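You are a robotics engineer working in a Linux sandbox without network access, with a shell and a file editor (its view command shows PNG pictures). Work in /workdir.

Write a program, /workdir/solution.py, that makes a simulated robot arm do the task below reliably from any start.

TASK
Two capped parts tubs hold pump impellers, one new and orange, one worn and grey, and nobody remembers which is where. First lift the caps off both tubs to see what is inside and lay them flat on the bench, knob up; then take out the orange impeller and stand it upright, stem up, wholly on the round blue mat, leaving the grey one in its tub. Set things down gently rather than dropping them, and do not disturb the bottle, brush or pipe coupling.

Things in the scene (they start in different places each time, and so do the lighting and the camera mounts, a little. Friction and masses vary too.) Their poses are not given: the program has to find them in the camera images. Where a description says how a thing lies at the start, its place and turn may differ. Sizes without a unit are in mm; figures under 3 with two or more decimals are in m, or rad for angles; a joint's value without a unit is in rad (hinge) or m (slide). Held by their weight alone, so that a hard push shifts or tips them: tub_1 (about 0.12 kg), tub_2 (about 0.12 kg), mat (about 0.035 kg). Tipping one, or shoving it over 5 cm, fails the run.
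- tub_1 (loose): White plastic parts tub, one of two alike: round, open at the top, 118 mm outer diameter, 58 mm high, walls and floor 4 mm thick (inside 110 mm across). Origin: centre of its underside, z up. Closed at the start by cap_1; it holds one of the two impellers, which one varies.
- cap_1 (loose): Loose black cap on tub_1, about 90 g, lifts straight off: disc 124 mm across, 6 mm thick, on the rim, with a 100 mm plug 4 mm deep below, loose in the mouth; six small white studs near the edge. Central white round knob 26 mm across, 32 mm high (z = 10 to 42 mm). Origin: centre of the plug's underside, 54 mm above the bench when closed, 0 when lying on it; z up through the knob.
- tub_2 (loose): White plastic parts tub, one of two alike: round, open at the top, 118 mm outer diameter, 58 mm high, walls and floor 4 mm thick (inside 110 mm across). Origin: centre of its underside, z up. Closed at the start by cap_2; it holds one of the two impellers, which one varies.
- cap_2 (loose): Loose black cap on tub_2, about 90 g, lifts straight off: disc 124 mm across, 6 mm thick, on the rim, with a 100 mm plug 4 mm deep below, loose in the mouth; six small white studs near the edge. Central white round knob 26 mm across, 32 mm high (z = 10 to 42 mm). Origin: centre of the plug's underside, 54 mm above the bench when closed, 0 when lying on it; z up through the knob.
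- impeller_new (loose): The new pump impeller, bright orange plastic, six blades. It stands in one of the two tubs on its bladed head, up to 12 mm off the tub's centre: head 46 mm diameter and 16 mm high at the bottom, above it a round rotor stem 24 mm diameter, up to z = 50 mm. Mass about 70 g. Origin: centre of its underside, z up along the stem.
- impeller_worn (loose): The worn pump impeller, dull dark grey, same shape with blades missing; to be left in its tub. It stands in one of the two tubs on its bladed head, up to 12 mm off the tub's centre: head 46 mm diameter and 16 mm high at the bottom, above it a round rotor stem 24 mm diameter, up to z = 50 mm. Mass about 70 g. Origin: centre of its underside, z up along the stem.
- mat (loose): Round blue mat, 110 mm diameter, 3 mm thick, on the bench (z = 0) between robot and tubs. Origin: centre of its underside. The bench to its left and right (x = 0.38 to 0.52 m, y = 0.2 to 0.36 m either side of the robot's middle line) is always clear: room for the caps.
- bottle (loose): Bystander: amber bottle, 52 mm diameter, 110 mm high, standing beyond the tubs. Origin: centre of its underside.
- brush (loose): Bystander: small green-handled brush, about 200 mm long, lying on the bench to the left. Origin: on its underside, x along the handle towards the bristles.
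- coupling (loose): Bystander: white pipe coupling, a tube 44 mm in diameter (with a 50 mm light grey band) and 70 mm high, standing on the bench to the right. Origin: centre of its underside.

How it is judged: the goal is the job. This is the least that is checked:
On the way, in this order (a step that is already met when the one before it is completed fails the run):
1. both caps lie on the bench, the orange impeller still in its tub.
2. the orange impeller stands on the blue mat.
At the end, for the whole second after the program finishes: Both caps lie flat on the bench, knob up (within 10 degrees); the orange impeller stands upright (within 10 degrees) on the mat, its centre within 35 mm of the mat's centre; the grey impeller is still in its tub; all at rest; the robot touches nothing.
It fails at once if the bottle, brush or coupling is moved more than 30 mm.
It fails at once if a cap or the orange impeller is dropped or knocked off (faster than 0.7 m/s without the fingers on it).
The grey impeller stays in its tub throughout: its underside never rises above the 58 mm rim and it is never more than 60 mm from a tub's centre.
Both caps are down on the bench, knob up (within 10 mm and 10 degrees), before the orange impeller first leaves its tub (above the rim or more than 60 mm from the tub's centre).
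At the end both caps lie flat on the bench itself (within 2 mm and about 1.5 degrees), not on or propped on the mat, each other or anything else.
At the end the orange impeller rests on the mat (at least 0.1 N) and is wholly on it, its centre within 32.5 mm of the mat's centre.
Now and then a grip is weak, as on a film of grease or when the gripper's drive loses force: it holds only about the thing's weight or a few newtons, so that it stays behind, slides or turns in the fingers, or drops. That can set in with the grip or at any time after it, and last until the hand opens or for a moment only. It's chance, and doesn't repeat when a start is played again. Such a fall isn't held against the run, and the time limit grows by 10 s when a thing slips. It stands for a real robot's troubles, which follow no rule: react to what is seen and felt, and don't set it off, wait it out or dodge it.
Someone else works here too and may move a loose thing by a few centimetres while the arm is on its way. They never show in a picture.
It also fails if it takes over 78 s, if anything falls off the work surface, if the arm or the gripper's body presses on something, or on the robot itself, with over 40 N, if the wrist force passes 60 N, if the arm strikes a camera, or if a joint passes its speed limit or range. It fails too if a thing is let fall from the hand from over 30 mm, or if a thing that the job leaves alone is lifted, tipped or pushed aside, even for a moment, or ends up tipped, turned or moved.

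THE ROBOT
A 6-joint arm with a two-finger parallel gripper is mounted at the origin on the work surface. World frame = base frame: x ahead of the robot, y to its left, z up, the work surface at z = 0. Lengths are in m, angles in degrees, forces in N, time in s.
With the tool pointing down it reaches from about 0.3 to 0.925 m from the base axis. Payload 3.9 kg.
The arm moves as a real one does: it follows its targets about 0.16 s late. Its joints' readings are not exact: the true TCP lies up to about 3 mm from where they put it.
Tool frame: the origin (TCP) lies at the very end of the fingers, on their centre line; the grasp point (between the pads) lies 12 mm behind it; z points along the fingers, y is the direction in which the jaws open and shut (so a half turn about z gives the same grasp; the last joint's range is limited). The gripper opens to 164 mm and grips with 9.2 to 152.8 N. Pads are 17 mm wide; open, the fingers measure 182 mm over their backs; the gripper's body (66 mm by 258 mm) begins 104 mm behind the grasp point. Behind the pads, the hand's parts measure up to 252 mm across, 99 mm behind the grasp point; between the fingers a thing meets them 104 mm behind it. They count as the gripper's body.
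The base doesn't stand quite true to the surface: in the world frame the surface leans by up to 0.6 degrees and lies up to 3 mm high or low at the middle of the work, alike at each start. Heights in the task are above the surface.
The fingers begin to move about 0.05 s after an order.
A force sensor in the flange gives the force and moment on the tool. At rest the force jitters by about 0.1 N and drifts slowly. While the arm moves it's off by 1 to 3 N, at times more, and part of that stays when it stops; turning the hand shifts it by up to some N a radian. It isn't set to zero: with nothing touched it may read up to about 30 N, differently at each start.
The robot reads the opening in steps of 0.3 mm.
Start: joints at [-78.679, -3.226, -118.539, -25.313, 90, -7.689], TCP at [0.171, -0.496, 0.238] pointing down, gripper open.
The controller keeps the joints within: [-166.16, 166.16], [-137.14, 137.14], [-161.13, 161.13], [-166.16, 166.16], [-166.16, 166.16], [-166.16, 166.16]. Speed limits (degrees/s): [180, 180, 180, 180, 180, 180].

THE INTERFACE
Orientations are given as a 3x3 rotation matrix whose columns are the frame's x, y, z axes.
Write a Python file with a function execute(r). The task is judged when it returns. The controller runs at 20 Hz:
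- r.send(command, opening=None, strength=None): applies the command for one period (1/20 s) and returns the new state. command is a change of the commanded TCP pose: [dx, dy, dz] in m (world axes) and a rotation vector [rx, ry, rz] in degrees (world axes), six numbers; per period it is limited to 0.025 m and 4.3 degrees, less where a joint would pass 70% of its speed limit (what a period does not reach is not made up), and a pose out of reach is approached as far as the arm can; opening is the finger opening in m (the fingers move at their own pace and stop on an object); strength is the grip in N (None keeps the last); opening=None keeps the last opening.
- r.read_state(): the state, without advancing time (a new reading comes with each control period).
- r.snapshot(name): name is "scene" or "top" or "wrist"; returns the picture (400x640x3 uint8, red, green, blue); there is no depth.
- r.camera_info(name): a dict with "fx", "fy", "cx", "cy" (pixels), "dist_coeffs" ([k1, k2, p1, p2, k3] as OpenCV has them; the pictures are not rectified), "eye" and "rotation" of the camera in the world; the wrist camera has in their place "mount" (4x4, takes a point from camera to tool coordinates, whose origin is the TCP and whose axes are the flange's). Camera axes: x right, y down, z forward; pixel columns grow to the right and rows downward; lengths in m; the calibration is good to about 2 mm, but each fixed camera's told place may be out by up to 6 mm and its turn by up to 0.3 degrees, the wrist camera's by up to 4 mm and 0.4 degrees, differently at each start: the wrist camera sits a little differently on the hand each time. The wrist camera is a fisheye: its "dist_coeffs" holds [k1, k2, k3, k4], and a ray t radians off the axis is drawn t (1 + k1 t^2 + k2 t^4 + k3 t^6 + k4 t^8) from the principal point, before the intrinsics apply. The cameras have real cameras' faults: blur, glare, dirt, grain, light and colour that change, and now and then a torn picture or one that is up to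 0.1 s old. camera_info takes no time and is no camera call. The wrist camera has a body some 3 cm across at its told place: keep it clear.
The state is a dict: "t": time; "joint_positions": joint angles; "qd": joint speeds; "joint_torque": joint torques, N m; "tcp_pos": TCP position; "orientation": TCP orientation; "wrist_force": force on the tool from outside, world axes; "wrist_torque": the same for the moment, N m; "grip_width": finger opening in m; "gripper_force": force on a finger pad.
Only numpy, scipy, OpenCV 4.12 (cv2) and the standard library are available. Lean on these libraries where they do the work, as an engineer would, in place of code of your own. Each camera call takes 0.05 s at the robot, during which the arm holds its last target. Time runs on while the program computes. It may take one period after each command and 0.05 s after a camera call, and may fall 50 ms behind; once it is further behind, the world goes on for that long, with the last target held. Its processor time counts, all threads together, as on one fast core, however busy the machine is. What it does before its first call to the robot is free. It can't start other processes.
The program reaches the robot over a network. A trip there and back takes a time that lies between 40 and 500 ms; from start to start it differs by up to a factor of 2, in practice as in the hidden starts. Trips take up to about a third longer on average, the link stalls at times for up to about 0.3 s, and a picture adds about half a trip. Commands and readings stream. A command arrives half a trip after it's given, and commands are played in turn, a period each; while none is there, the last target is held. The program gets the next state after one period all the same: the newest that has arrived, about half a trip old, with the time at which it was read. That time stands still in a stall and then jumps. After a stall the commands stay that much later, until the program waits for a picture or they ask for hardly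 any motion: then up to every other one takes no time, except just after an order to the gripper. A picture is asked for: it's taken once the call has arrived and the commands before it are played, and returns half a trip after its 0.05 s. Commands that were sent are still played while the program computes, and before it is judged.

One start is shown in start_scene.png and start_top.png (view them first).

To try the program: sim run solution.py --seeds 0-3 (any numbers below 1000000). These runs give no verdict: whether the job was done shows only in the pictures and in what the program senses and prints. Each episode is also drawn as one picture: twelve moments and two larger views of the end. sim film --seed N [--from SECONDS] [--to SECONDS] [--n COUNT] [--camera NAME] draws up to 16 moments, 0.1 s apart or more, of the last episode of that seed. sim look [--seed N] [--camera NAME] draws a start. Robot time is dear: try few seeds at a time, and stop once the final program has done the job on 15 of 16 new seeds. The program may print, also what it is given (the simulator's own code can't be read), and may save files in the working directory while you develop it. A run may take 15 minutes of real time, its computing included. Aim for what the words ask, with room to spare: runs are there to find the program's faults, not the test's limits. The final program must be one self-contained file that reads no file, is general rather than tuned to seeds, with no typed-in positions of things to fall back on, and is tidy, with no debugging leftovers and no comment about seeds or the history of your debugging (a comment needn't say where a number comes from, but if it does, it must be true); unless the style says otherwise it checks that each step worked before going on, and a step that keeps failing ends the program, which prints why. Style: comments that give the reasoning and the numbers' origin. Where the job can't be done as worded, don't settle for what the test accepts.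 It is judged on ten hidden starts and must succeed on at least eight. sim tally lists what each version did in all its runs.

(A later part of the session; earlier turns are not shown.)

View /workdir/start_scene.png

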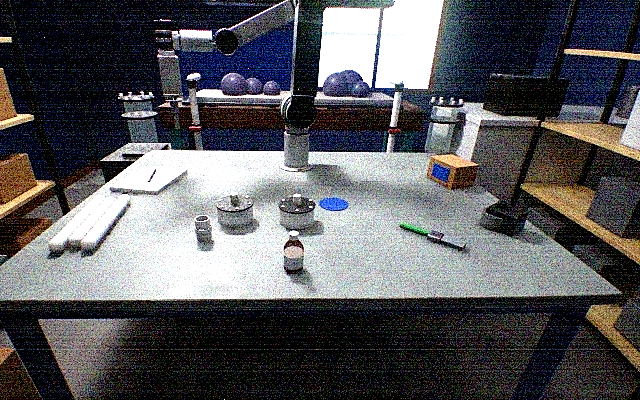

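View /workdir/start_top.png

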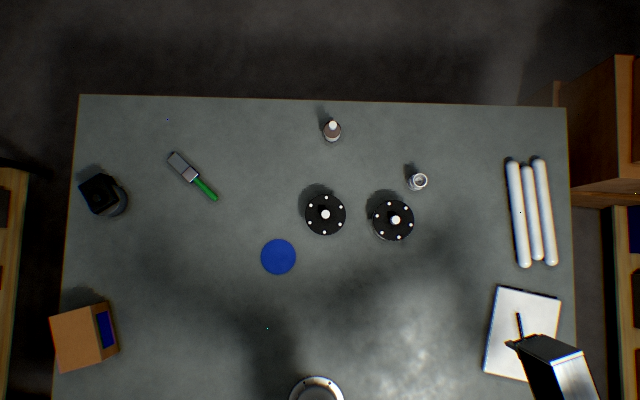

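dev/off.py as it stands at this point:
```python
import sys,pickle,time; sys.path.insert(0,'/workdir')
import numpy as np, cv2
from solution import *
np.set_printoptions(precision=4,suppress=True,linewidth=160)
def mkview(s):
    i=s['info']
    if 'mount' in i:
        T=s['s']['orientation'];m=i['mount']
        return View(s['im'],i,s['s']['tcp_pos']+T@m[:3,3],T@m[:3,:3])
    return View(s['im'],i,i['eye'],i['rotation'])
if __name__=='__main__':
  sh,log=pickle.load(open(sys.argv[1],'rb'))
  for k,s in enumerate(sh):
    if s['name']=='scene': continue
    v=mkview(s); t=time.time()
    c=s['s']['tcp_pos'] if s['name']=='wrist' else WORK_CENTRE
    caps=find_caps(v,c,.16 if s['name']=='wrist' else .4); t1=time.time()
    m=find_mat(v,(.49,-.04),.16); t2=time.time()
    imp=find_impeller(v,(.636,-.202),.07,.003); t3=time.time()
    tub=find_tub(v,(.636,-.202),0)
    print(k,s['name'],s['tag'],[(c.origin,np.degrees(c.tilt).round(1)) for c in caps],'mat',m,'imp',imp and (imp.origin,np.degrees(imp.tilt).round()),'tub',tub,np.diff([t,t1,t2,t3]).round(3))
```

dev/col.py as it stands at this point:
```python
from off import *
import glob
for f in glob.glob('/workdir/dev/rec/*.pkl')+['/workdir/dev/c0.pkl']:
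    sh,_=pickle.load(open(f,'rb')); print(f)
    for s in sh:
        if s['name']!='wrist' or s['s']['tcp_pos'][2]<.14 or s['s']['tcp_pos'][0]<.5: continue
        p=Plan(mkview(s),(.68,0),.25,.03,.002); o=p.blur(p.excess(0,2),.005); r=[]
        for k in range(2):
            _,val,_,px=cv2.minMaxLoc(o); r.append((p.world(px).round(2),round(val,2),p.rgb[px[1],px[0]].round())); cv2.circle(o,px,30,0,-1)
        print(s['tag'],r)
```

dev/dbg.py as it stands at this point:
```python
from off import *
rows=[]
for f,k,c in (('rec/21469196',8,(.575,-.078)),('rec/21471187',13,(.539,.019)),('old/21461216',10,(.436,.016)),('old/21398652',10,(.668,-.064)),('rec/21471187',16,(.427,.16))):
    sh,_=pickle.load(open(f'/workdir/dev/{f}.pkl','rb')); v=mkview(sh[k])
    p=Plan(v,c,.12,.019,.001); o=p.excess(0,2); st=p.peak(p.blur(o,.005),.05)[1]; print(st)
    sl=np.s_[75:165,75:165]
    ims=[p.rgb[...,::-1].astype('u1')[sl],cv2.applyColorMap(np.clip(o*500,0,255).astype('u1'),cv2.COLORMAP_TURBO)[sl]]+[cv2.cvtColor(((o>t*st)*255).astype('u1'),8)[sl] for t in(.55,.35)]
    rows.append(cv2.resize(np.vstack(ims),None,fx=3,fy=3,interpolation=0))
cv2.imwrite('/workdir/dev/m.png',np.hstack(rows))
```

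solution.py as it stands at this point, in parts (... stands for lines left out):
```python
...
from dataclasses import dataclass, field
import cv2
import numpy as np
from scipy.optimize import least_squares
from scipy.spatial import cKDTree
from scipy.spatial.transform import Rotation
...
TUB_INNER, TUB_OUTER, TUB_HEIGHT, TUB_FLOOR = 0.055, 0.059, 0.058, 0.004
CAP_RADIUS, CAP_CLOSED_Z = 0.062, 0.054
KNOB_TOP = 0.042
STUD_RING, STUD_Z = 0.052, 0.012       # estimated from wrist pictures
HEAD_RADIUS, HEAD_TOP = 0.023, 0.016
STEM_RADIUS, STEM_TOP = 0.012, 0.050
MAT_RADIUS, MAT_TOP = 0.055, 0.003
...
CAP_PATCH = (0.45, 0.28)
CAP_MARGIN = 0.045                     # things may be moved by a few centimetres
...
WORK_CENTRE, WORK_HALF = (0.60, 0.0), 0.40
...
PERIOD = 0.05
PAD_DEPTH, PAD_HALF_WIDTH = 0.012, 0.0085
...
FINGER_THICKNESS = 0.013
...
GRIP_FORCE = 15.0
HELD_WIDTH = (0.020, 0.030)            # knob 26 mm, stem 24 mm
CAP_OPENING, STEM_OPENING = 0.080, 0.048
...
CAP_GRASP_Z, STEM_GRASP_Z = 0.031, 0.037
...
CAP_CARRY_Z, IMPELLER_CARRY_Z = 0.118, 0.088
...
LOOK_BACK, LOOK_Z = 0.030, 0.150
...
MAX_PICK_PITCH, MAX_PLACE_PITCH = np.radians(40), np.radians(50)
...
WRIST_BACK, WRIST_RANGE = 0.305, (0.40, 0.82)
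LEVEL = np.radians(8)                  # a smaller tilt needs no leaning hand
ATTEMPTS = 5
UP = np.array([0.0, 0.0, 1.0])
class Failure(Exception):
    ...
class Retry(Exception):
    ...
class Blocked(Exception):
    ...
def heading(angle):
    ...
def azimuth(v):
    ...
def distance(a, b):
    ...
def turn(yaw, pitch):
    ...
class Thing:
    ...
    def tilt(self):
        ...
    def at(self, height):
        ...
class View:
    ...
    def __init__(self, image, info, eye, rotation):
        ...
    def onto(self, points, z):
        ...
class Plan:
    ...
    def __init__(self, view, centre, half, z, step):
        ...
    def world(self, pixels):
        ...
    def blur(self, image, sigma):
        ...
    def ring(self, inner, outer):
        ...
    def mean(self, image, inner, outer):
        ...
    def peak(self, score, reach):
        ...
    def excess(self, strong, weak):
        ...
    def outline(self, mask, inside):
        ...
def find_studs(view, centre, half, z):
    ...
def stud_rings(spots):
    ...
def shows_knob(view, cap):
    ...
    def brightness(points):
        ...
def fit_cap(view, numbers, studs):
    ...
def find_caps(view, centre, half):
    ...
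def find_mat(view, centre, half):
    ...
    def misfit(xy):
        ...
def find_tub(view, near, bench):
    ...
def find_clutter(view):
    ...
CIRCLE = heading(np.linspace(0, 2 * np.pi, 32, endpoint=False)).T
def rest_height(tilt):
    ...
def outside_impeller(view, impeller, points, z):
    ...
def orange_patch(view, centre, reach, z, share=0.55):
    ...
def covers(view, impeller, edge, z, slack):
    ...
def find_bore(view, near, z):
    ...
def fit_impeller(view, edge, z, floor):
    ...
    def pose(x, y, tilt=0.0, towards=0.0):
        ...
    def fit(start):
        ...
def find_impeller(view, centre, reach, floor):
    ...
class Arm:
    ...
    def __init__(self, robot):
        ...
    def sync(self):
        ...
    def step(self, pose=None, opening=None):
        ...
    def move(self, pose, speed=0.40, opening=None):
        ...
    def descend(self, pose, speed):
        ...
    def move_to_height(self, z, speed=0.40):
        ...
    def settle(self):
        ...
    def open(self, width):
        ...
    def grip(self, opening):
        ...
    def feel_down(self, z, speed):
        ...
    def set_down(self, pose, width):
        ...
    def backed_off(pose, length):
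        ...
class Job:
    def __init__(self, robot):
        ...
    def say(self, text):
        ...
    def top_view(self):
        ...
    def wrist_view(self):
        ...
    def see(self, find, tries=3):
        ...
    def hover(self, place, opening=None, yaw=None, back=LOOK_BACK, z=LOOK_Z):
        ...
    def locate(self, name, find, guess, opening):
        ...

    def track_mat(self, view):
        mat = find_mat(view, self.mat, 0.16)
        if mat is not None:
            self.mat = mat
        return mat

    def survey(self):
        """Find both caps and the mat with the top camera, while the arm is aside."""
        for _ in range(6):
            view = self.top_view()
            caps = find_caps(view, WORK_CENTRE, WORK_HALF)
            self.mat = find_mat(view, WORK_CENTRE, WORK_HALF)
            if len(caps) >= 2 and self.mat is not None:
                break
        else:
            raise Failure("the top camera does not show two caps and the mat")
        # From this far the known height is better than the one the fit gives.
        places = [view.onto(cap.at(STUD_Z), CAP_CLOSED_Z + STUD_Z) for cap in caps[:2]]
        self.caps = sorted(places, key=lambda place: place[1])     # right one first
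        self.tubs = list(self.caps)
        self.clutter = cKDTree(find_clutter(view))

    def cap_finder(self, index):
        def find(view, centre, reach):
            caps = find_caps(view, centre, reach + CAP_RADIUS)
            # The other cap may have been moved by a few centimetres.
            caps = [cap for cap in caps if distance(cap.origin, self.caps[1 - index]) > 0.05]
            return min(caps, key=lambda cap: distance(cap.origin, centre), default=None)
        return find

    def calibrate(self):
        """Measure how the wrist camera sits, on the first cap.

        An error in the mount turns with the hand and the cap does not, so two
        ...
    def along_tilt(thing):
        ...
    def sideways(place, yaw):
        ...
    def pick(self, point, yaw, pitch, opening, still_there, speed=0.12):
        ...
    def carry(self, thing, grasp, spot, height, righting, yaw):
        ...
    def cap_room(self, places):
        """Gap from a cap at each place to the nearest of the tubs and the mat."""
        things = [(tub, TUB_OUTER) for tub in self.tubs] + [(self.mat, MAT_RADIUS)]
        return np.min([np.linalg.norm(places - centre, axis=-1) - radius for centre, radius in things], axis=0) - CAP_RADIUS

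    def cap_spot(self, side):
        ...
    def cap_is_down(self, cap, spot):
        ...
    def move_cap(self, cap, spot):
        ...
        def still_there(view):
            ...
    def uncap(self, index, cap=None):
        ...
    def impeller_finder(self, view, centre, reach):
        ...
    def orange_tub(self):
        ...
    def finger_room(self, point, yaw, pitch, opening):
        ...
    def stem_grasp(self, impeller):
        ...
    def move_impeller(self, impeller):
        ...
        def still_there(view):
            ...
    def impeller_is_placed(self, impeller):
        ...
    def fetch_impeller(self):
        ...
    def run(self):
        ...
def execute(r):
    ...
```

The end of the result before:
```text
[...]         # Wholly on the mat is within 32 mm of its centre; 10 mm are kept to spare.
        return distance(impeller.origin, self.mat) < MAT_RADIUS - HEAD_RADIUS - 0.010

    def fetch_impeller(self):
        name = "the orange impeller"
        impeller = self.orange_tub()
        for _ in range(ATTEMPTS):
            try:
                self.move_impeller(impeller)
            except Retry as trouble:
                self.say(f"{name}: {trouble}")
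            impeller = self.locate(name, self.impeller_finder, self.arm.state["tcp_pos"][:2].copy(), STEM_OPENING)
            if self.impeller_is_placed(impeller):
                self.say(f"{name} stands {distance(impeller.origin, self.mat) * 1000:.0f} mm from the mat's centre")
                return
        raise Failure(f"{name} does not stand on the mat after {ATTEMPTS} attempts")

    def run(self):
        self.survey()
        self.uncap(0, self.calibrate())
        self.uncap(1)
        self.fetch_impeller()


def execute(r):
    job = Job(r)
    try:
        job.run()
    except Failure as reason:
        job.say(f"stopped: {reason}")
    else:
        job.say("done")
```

```bash
cd /workdir; python3 - <<'E'
s=open('solution.py').read()
def rep(a,b):
    global s
    assert s.count(a)==1,a
    s=s.replace(a,b)
a=s.index('    def survey(');b=s.index('    def cap_finder(')
s=s[:a]+'''    def survey(self):
        """Find both caps and the mat, with the top camera while the arm is aside."""
        for attempt in range(6):
            if attempt == 3:
                # Glare or dirt spoils the top view: use the wrist camera from high up.
                self.hover(np.array(WORK_CENTRE), back=0.18, z=0.28)
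            view = self.top_view() if attempt < 3 else self.wrist_view()
            if attempt == 0:
                self.clutter = cKDTree(find_clutter(view))
            if not self.caps:
                caps = find_caps(view, WORK_CENTRE, WORK_HALF)[:2]
                # From this far the known height is better than the one the fit gives.
                places = [view.onto(cap.at(STUD_Z), CAP_CLOSED_Z + STUD_Z) for cap in caps]
                if len(places) == 2:
                    self.caps = sorted(places, key=lambda place: place[1])     # right one first
            if self.mat is None:
                self.mat = find_mat(view, WORK_CENTRE, WORK_HALF)
            if self.caps and self.mat is not None:
                self.tubs = list(self.caps)
                return
        raise Failure("the cameras do not show two caps and the mat")

'''+s[b:]
rep('''        return np.min([np.linalg.norm(places - centre, axis=-1) - radius for centre, radius in things], axis=0) - CAP_RADIUS
''','''        gaps = [np.linalg.norm(places - centre, axis=-1) - radius for centre, radius in things]
        return np.min(gaps, axis=0) - CAP_RADIUS
''')
open('solution.py','w').write(s)
E
cat > dev/fuzz.py <<'E'
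from off import *
import glob
sh,_=pickle.load(open(glob.glob('/workdir/dev/rec/*.pkl')[0],'rb')); v=mkview(sh[2]); rng=np.random.default_rng(0); n=k=0;t=time.time()
for i in range(60):
    sp=np.c_[rng.uniform(-.12,.12,(40,2))+sh[2]['s']['tcp_pos'][:2],np.full(40,.04)]
    for a,b in stud_rings(sp):
        n+=1; k+=fit_cap(v,a,sp[b]) is not None
print(n,k,(time.time()-t)/60, list(stud_rings(np.zeros((0,3)))))
for im in (v.image*0,v.image*0+255,rng.integers(0,255,v.image.shape,dtype='u1')):
    v.image=im; t=time.time(); c=sh[2]['s']['tcp_pos']; print(find_caps(v,c,.16),find_mat(v,c,.16),find_impeller(v,c,.1,0),find_tub(v,c,0),time.time()-t)
for f in glob.glob('/workdir/dev/rec/*.pkl'):
    _,log=pickle.load(open(f,'rb')); F=np.array([s['wrist_force'][2] for s,_,_ in log]); Z=np.array([p[2] for s,p,_ in log]);H=np.array([h for _,_,h in log])
    free=~(H&(Z<.04)); free&=np.convolve(~free,np.ones(15),'same')==0
    print(max((F[i:i+30][free[i:i+30]].max()-F[i]) for i in range(len(F)) if free[i]).round(1),end=' ')
E
python3 dev/fuzz.py
```

```text
8317 339 0.21532171964645386 []
[] None None None 0.0571744441986084
[] None None None 0.03770780563354492
[] None None None 0.040099382400512695
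5.1 5.9 5.5 5.7 5.7 6.3
```

```bash
cd /workdir; sim run solution.py --seeds 100-105
```

```text
seed 100: ran (40.45 s)
  peaks (forces smoothed over 0.04 s; joint_speed as a share of its limit): {'wrist_N': 17.96, 'joint_speed': 0.39}
  printed:
     14.9 s  the right cap lies flat on the bench
     26.5 s  the left cap lies flat on the bench
     38.9 s  the orange impeller stands 2 mm from the mat's centre
     38.9 s  done
seed 101: ran (42.84 s)
  peaks (forces smoothed over 0.04 s; joint_speed as a share of its limit): {'wrist_N': 16.92, 'joint_speed': 0.41}
  printed:
     14.7 s  the right cap lies flat on the bench
     26.8 s  the left cap lies flat on the bench
     41.3 s  the orange impeller stands 1 mm from the mat's centre
     41.3 s  done
seed 102: ran (42.78 s)
  peaks (forces smoothed over 0.04 s; joint_speed as a share of its limit): {'wrist_N': 15.33, 'joint_speed': 0.4}; upsets: ['mat was moved 26 mm at 2.2 s']
  printed:
     14.9 s  the right cap lies flat on the bench
     26.3 s  the left cap lies flat on the bench
     41.3 s  the orange impeller stands 1 mm from the mat's centre
     41.3 s  done
seed 103: ran (41.78 s)
  peaks (forces smoothed over 0.04 s; joint_speed as a share of its limit): {'wrist_N': 22.18, 'joint_speed': 0.4}; upsets: ['mat was moved 18 mm at 2.2 s']
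  printed:
     15.7 s  the right cap lies flat on the bench
     27.4 s  the left cap lies flat on the bench
     40.3 s  the orange impeller stands 2 mm from the mat's centre
     40.3 s  done
seed 104: ran (40.08 s)
  peaks (forces smoothed over 0.04 s; joint_speed as a share of its limit): {'wrist_N': 22.08, 'joint_speed': 0.4}
  printed:
     14.7 s  the right cap lies flat on the bench
     26.5 s  the left cap lies flat on the bench
     38.5 s  the orange impeller stands 0 mm from the mat's centre
     38.5 s  done
seed 105: ran (42.52 s)
  peaks (forces smoothed over 0.04 s; joint_speed as a share of its limit): {'wrist_N': 20.27, 'joint_speed': 0.4}; upsets: ['mat was moved 29 mm at 16.5 s']
  printed:
     15.1 s  the right cap lies flat on the bench
     27.6 s  the left cap lies flat on the bench
     41.0 s  the orange impeller stands 1 mm from the mat's centre
     41.0 s  done
seed 100 drawn, picture: /workdir/pics/film_22_100.png
seed 101 drawn, picture: /workdir/pics/film_22_101.png
seed 102 drawn, picture: /workdir/pics/film_22_102.png
seed 103 drawn, picture: /workdir/pics/film_22_103.png
seed 104 drawn, picture: /workdir/pics/film_22_104.png
seed 105 drawn, picture: /workdir/pics/film_22_105.png
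6 run
```

```bash
cd /workdir; sim run solution.py --seeds 106-110; cat > dev/ends.py <<'E'
import cv2,sys,glob,numpy as np,os
a=[]
for s in sys.argv[1:]:
    f=max(glob.glob(f'/workdir/pics/film_*_{s}.png'),key=os.path.getmtime); im=cv2.imread(f)
    t=np.hstack([im[700:960,80:520],im[800:1060,680:1120]]); cv2.putText(t,s,(5,250),0,.8,(0,255,255),2); a.append(t)
if len(a)%2: a.append(a[0]*0)
cv2.imwrite('/workdir/dev/m.png',np.vstack([np.hstack(a[i:i+2]) for i in range(0,len(a),2)]))
E
python3 dev/ends.py $(seq 100 110)
```

View /workdir/dev/m.png

```text
seed 106: ran (41.34 s)
  peaks (forces smoothed over 0.04 s; joint_speed as a share of its limit): {'wrist_N': 15.6, 'joint_speed': 0.39}
  printed:
     14.9 s  the right cap lies flat on the bench
     26.9 s  the left cap lies flat on the bench
     39.9 s  the orange impeller stands 1 mm from the mat's centre
     39.9 s  done
seed 107: ran (40.41 s)
  peaks (forces smoothed over 0.04 s; joint_speed as a share of its limit): {'wrist_N': 14.08, 'joint_speed': 0.4}
  printed:
     14.6 s  the right cap lies flat on the bench
     26.2 s  the left cap lies flat on the bench
     38.9 s  the orange impeller stands 2 mm from the mat's centre
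     38.9 s  done
seed 108: ran (44.34 s)
  peaks (forces smoothed over 0.04 s; joint_speed as a share of its limit): {'wrist_N': 15.58, 'joint_speed': 0.39}; upsets: ['mat was moved 27 mm at 1.9 s']
  printed:
     14.7 s  the right cap lies flat on the bench
     19.4 s  the left cap: it slipped out of the fingers
     29.9 s  the left cap lies flat on the bench
     42.9 s  the orange impeller stands 2 mm from the mat's centre
     42.9 s  done
seed 109: ran (42.2 s)
  peaks (forces smoothed over 0.04 s; joint_speed as a share of its limit): {'wrist_N': 21.26, 'joint_speed': 0.39}
  printed:
     15.1 s  the right cap lies flat on the bench
     26.7 s  the left cap lies flat on the bench
     40.7 s  the orange impeller stands 2 mm from the mat's centre
     40.7 s  done
seed 110: ran (45.79 s)
  peaks (forces smoothed over 0.04 s; joint_speed as a share of its limit): {'wrist_N': 16.81, 'joint_speed': 0.39}
  printed:
     15.6 s  the right cap lies flat on the bench
     27.2 s  the left cap lies flat on the bench
     32.2 s  the orange impeller: it slipped out of the fingers
     44.3 s  the orange impeller stands 1 mm from the mat's centre
     44.3 s  done
seed 106 drawn, picture: /workdir/pics/film_27_106.png
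seed 107 drawn, picture: /workdir/pics/film_27_107.png
seed 108 drawn, picture: /workdir/pics/film_27_108.png
seed 109 drawn, picture: /workdir/pics/film_27_109.png
seed 110 drawn, picture: /workdir/pics/film_27_110.png
5 run
```

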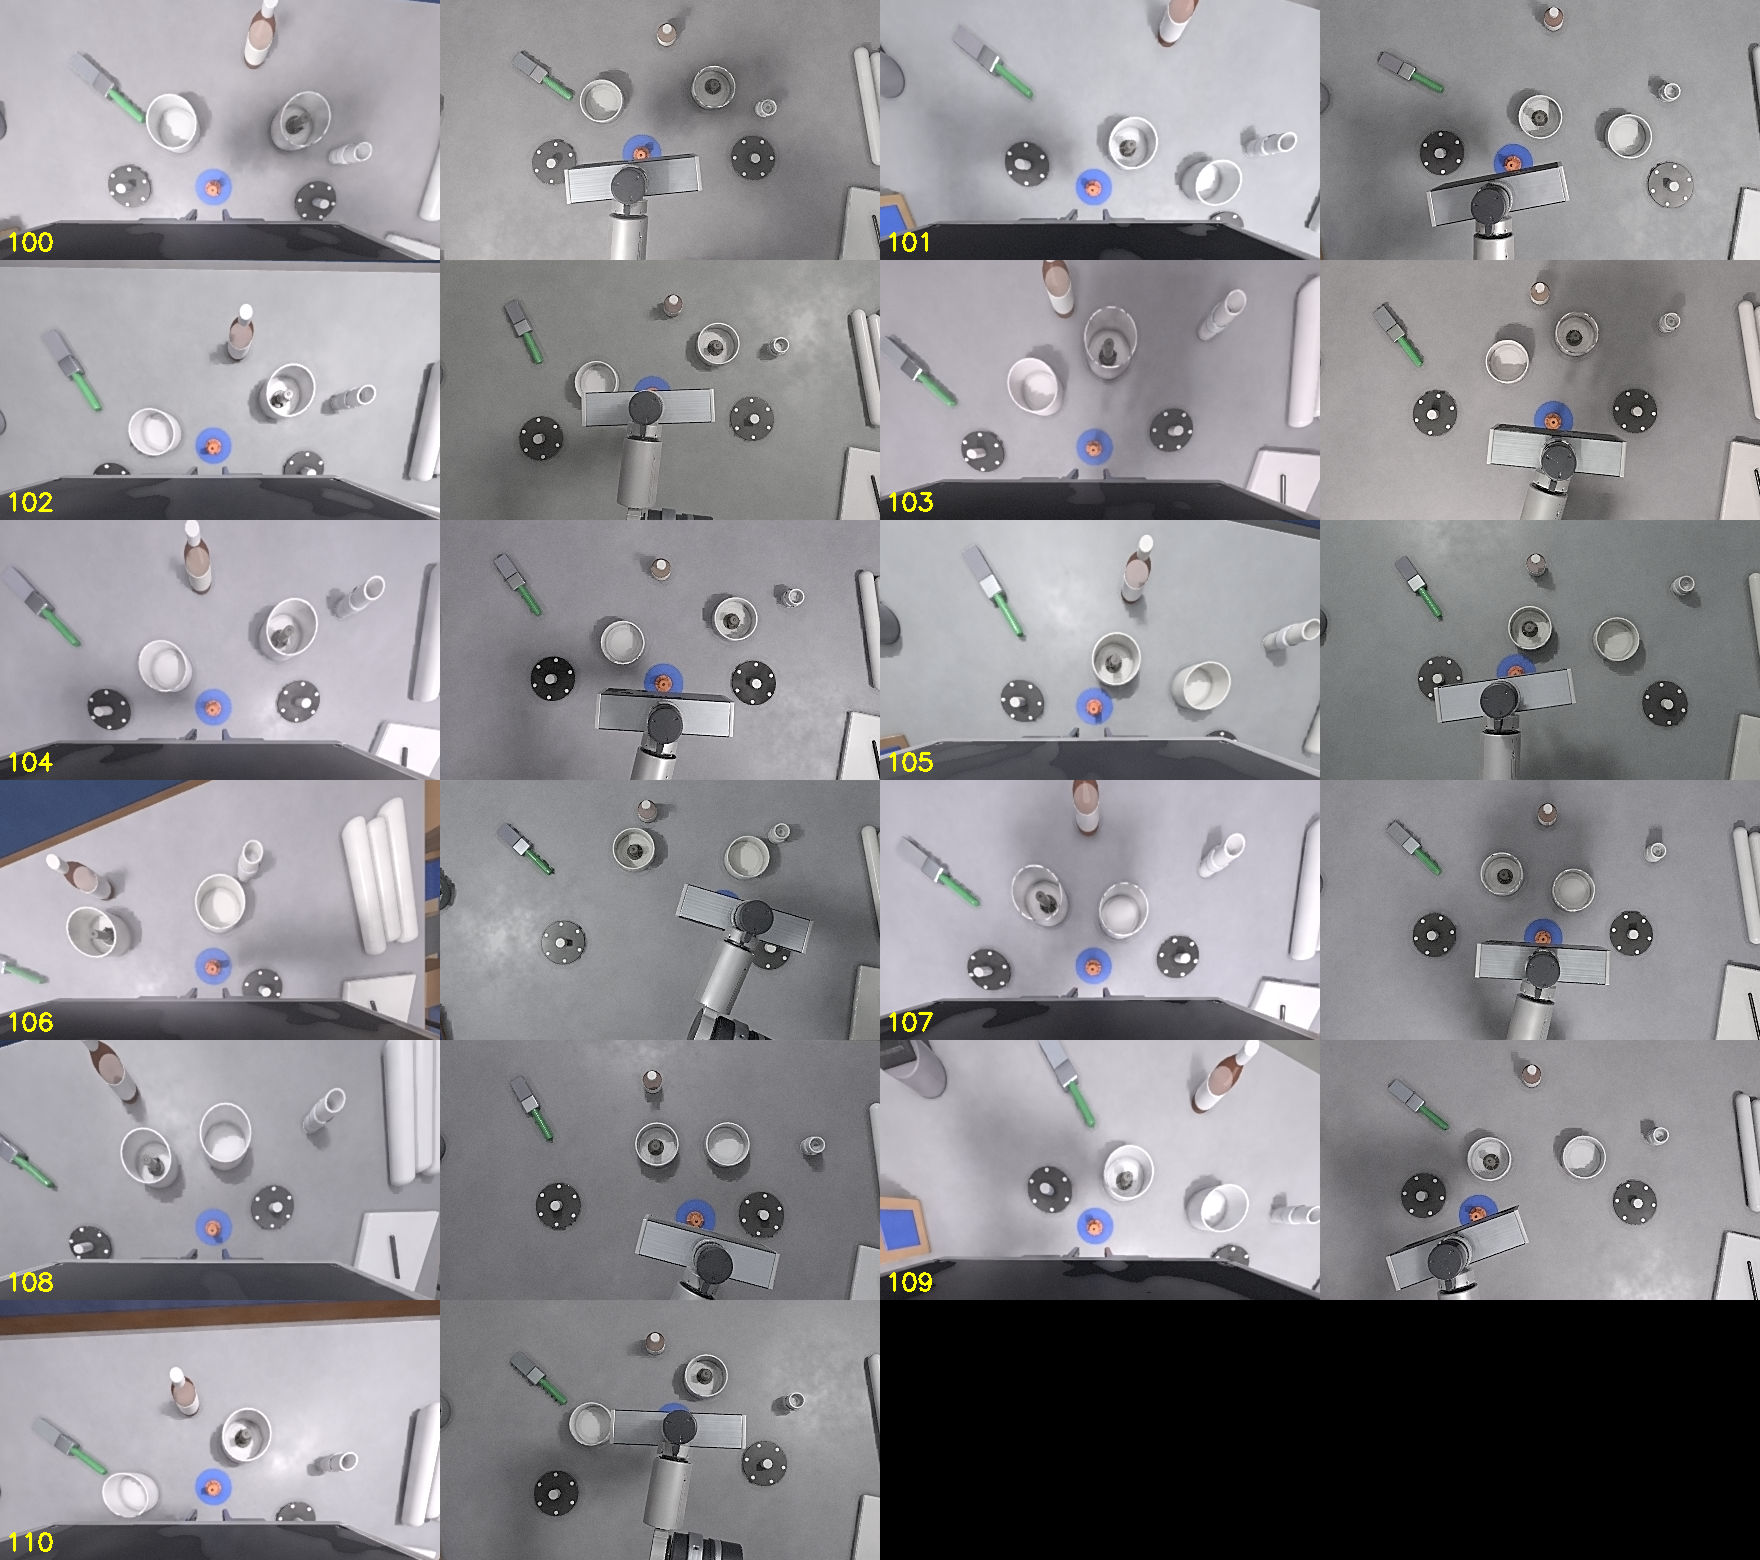

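```bash
cd /workdir; sim run solution.py --seeds 111-115; python3 dev/ends.py $(seq 111 115); sim tally; python3 -m pyflakes solution.py 2>&1 | head; grep -n -i -E "seed|debug|DBG" solution.py
```

View /workdir/dev/m.png

```text
seed 111: ran (41.63 s)
  peaks (forces smoothed over 0.04 s; joint_speed as a share of its limit): {'wrist_N': 17.45, 'joint_speed': 0.39}
  printed:
     15.5 s  the right cap lies flat on the bench
     27.4 s  the left cap lies flat on the bench
     40.1 s  the orange impeller stands 2 mm from the mat's centre
     40.1 s  done
seed 112: ran (41.43 s)
  peaks (forces smoothed over 0.04 s; joint_speed as a share of its limit): {'wrist_N': 20.9, 'joint_speed': 0.4}
  printed:
     15.2 s  the right cap lies flat on the bench
     26.8 s  the left cap lies flat on the bench
     39.9 s  the orange impeller stands 1 mm from the mat's centre
     39.9 s  done
seed 113: ran (41.12 s)
  peaks (forces smoothed over 0.04 s; joint_speed as a share of its limit): {'wrist_N': 19.14, 'joint_speed': 0.4}
  printed:
     14.7 s  the right cap lies flat on the bench
     26.4 s  the left cap lies flat on the bench
     39.6 s  the orange impeller stands 1 mm from the mat's centre
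     39.6 s  done
seed 114: ran (42.07 s)
  peaks (forces smoothed over 0.04 s; joint_speed as a share of its limit): {'wrist_N': 21.0, 'joint_speed': 0.4}
  printed:
     15.1 s  the right cap lies flat on the bench
     27.4 s  the left cap lies flat on the bench
     40.5 s  the orange impeller stands 1 mm from the mat's centre
     40.5 s  done
seed 115: ran (40.76 s)
  peaks (forces smoothed over 0.04 s; joint_speed as a share of its limit): {'wrist_N': 15.99, 'joint_speed': 0.4}
  printed:
     14.6 s  the right cap lies flat on the bench
     26.4 s  the left cap lies flat on the bench
     39.3 s  the orange impeller stands 2 mm from the mat's centre
     39.3 s  done
seed 111 drawn, picture: /workdir/pics/film_32_111.png
seed 112 drawn, picture: /workdir/pics/film_32_112.png
seed 113 drawn, picture: /workdir/pics/film_32_113.png
seed 114 drawn, picture: /workdir/pics/film_32_114.png
seed 115 drawn, picture: /workdir/pics/film_32_115.png
5 run
version 1, dev/probe.py: 1 runs, on seeds 0; peak wrist force 1 N, highest fall 0 mm, largest shift of a thing to be left alone 0 mm
version 2, dev/collect.py: 1 runs, on seeds 2; peak wrist force 38 N, highest fall 0 mm, largest shift of a thing to be left alone 0 mm
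version 3, dev/rec.py: 11 runs, on seeds 1,3-6,11,15,18-19; peak wrist force 65 N, highest fall 0 mm, largest shift of a thing to be left alone 16 mm
version 4, dev/stageA.py: 2 runs, on seeds 7; peak wrist force 16 N, highest fall 0 mm, largest shift of a thing to be left alone 1 mm
version 5, dev/stageB.py: 1 runs, on seeds 7; peak wrist force 24 N, highest fall 1 mm, largest shift of a thing to be left alone 0 mm
version 6, solution.py as it stands: 16 runs, on seeds 100-115; peak wrist force 22 N, highest fall 0 mm, largest shift of a thing to be left alone 0 mm
```

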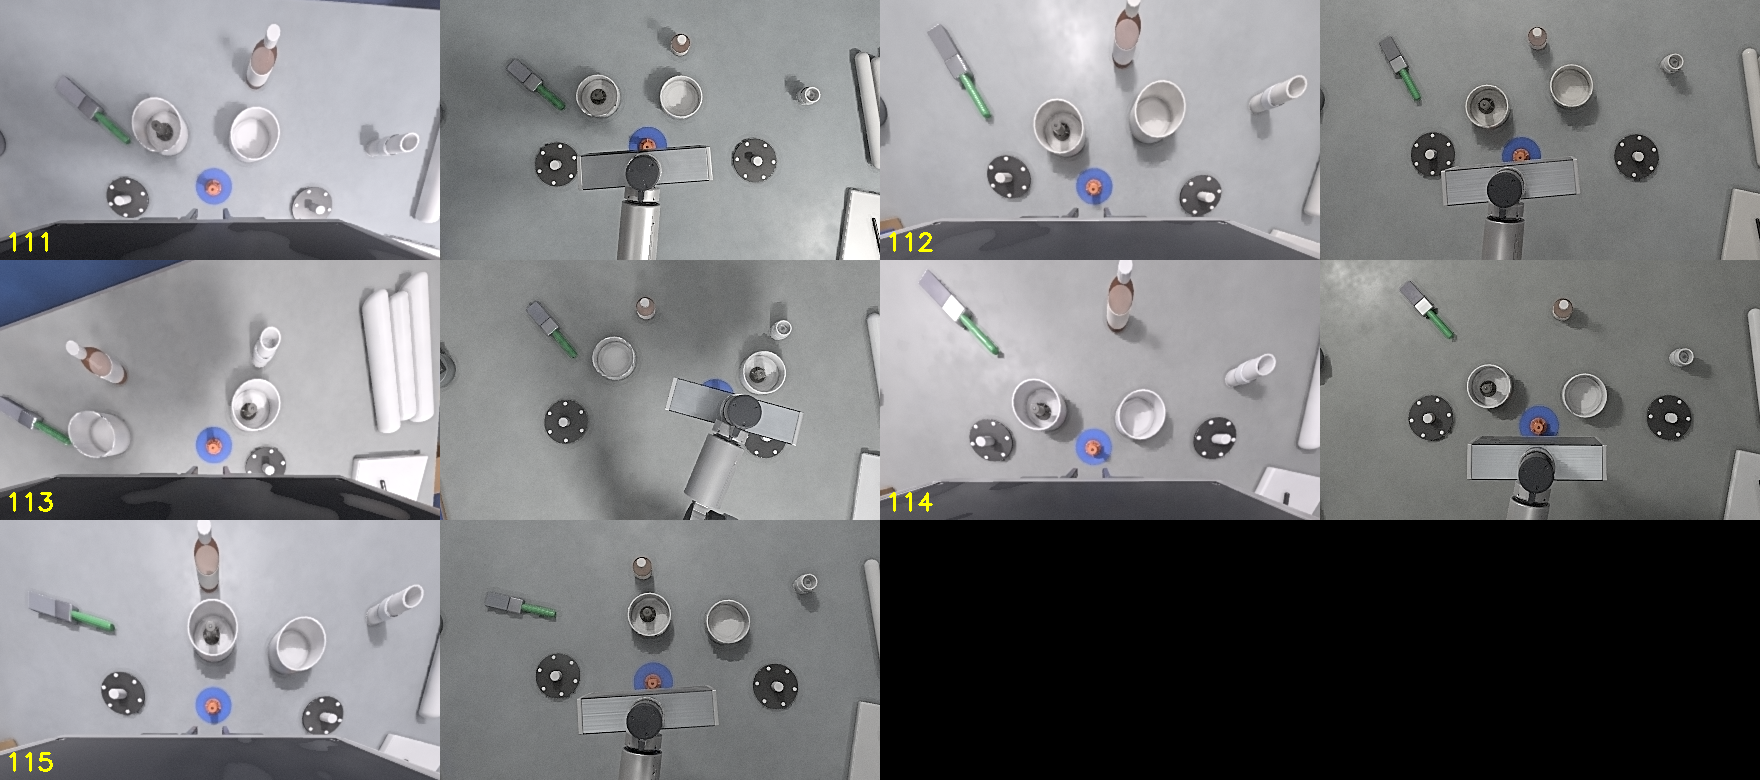

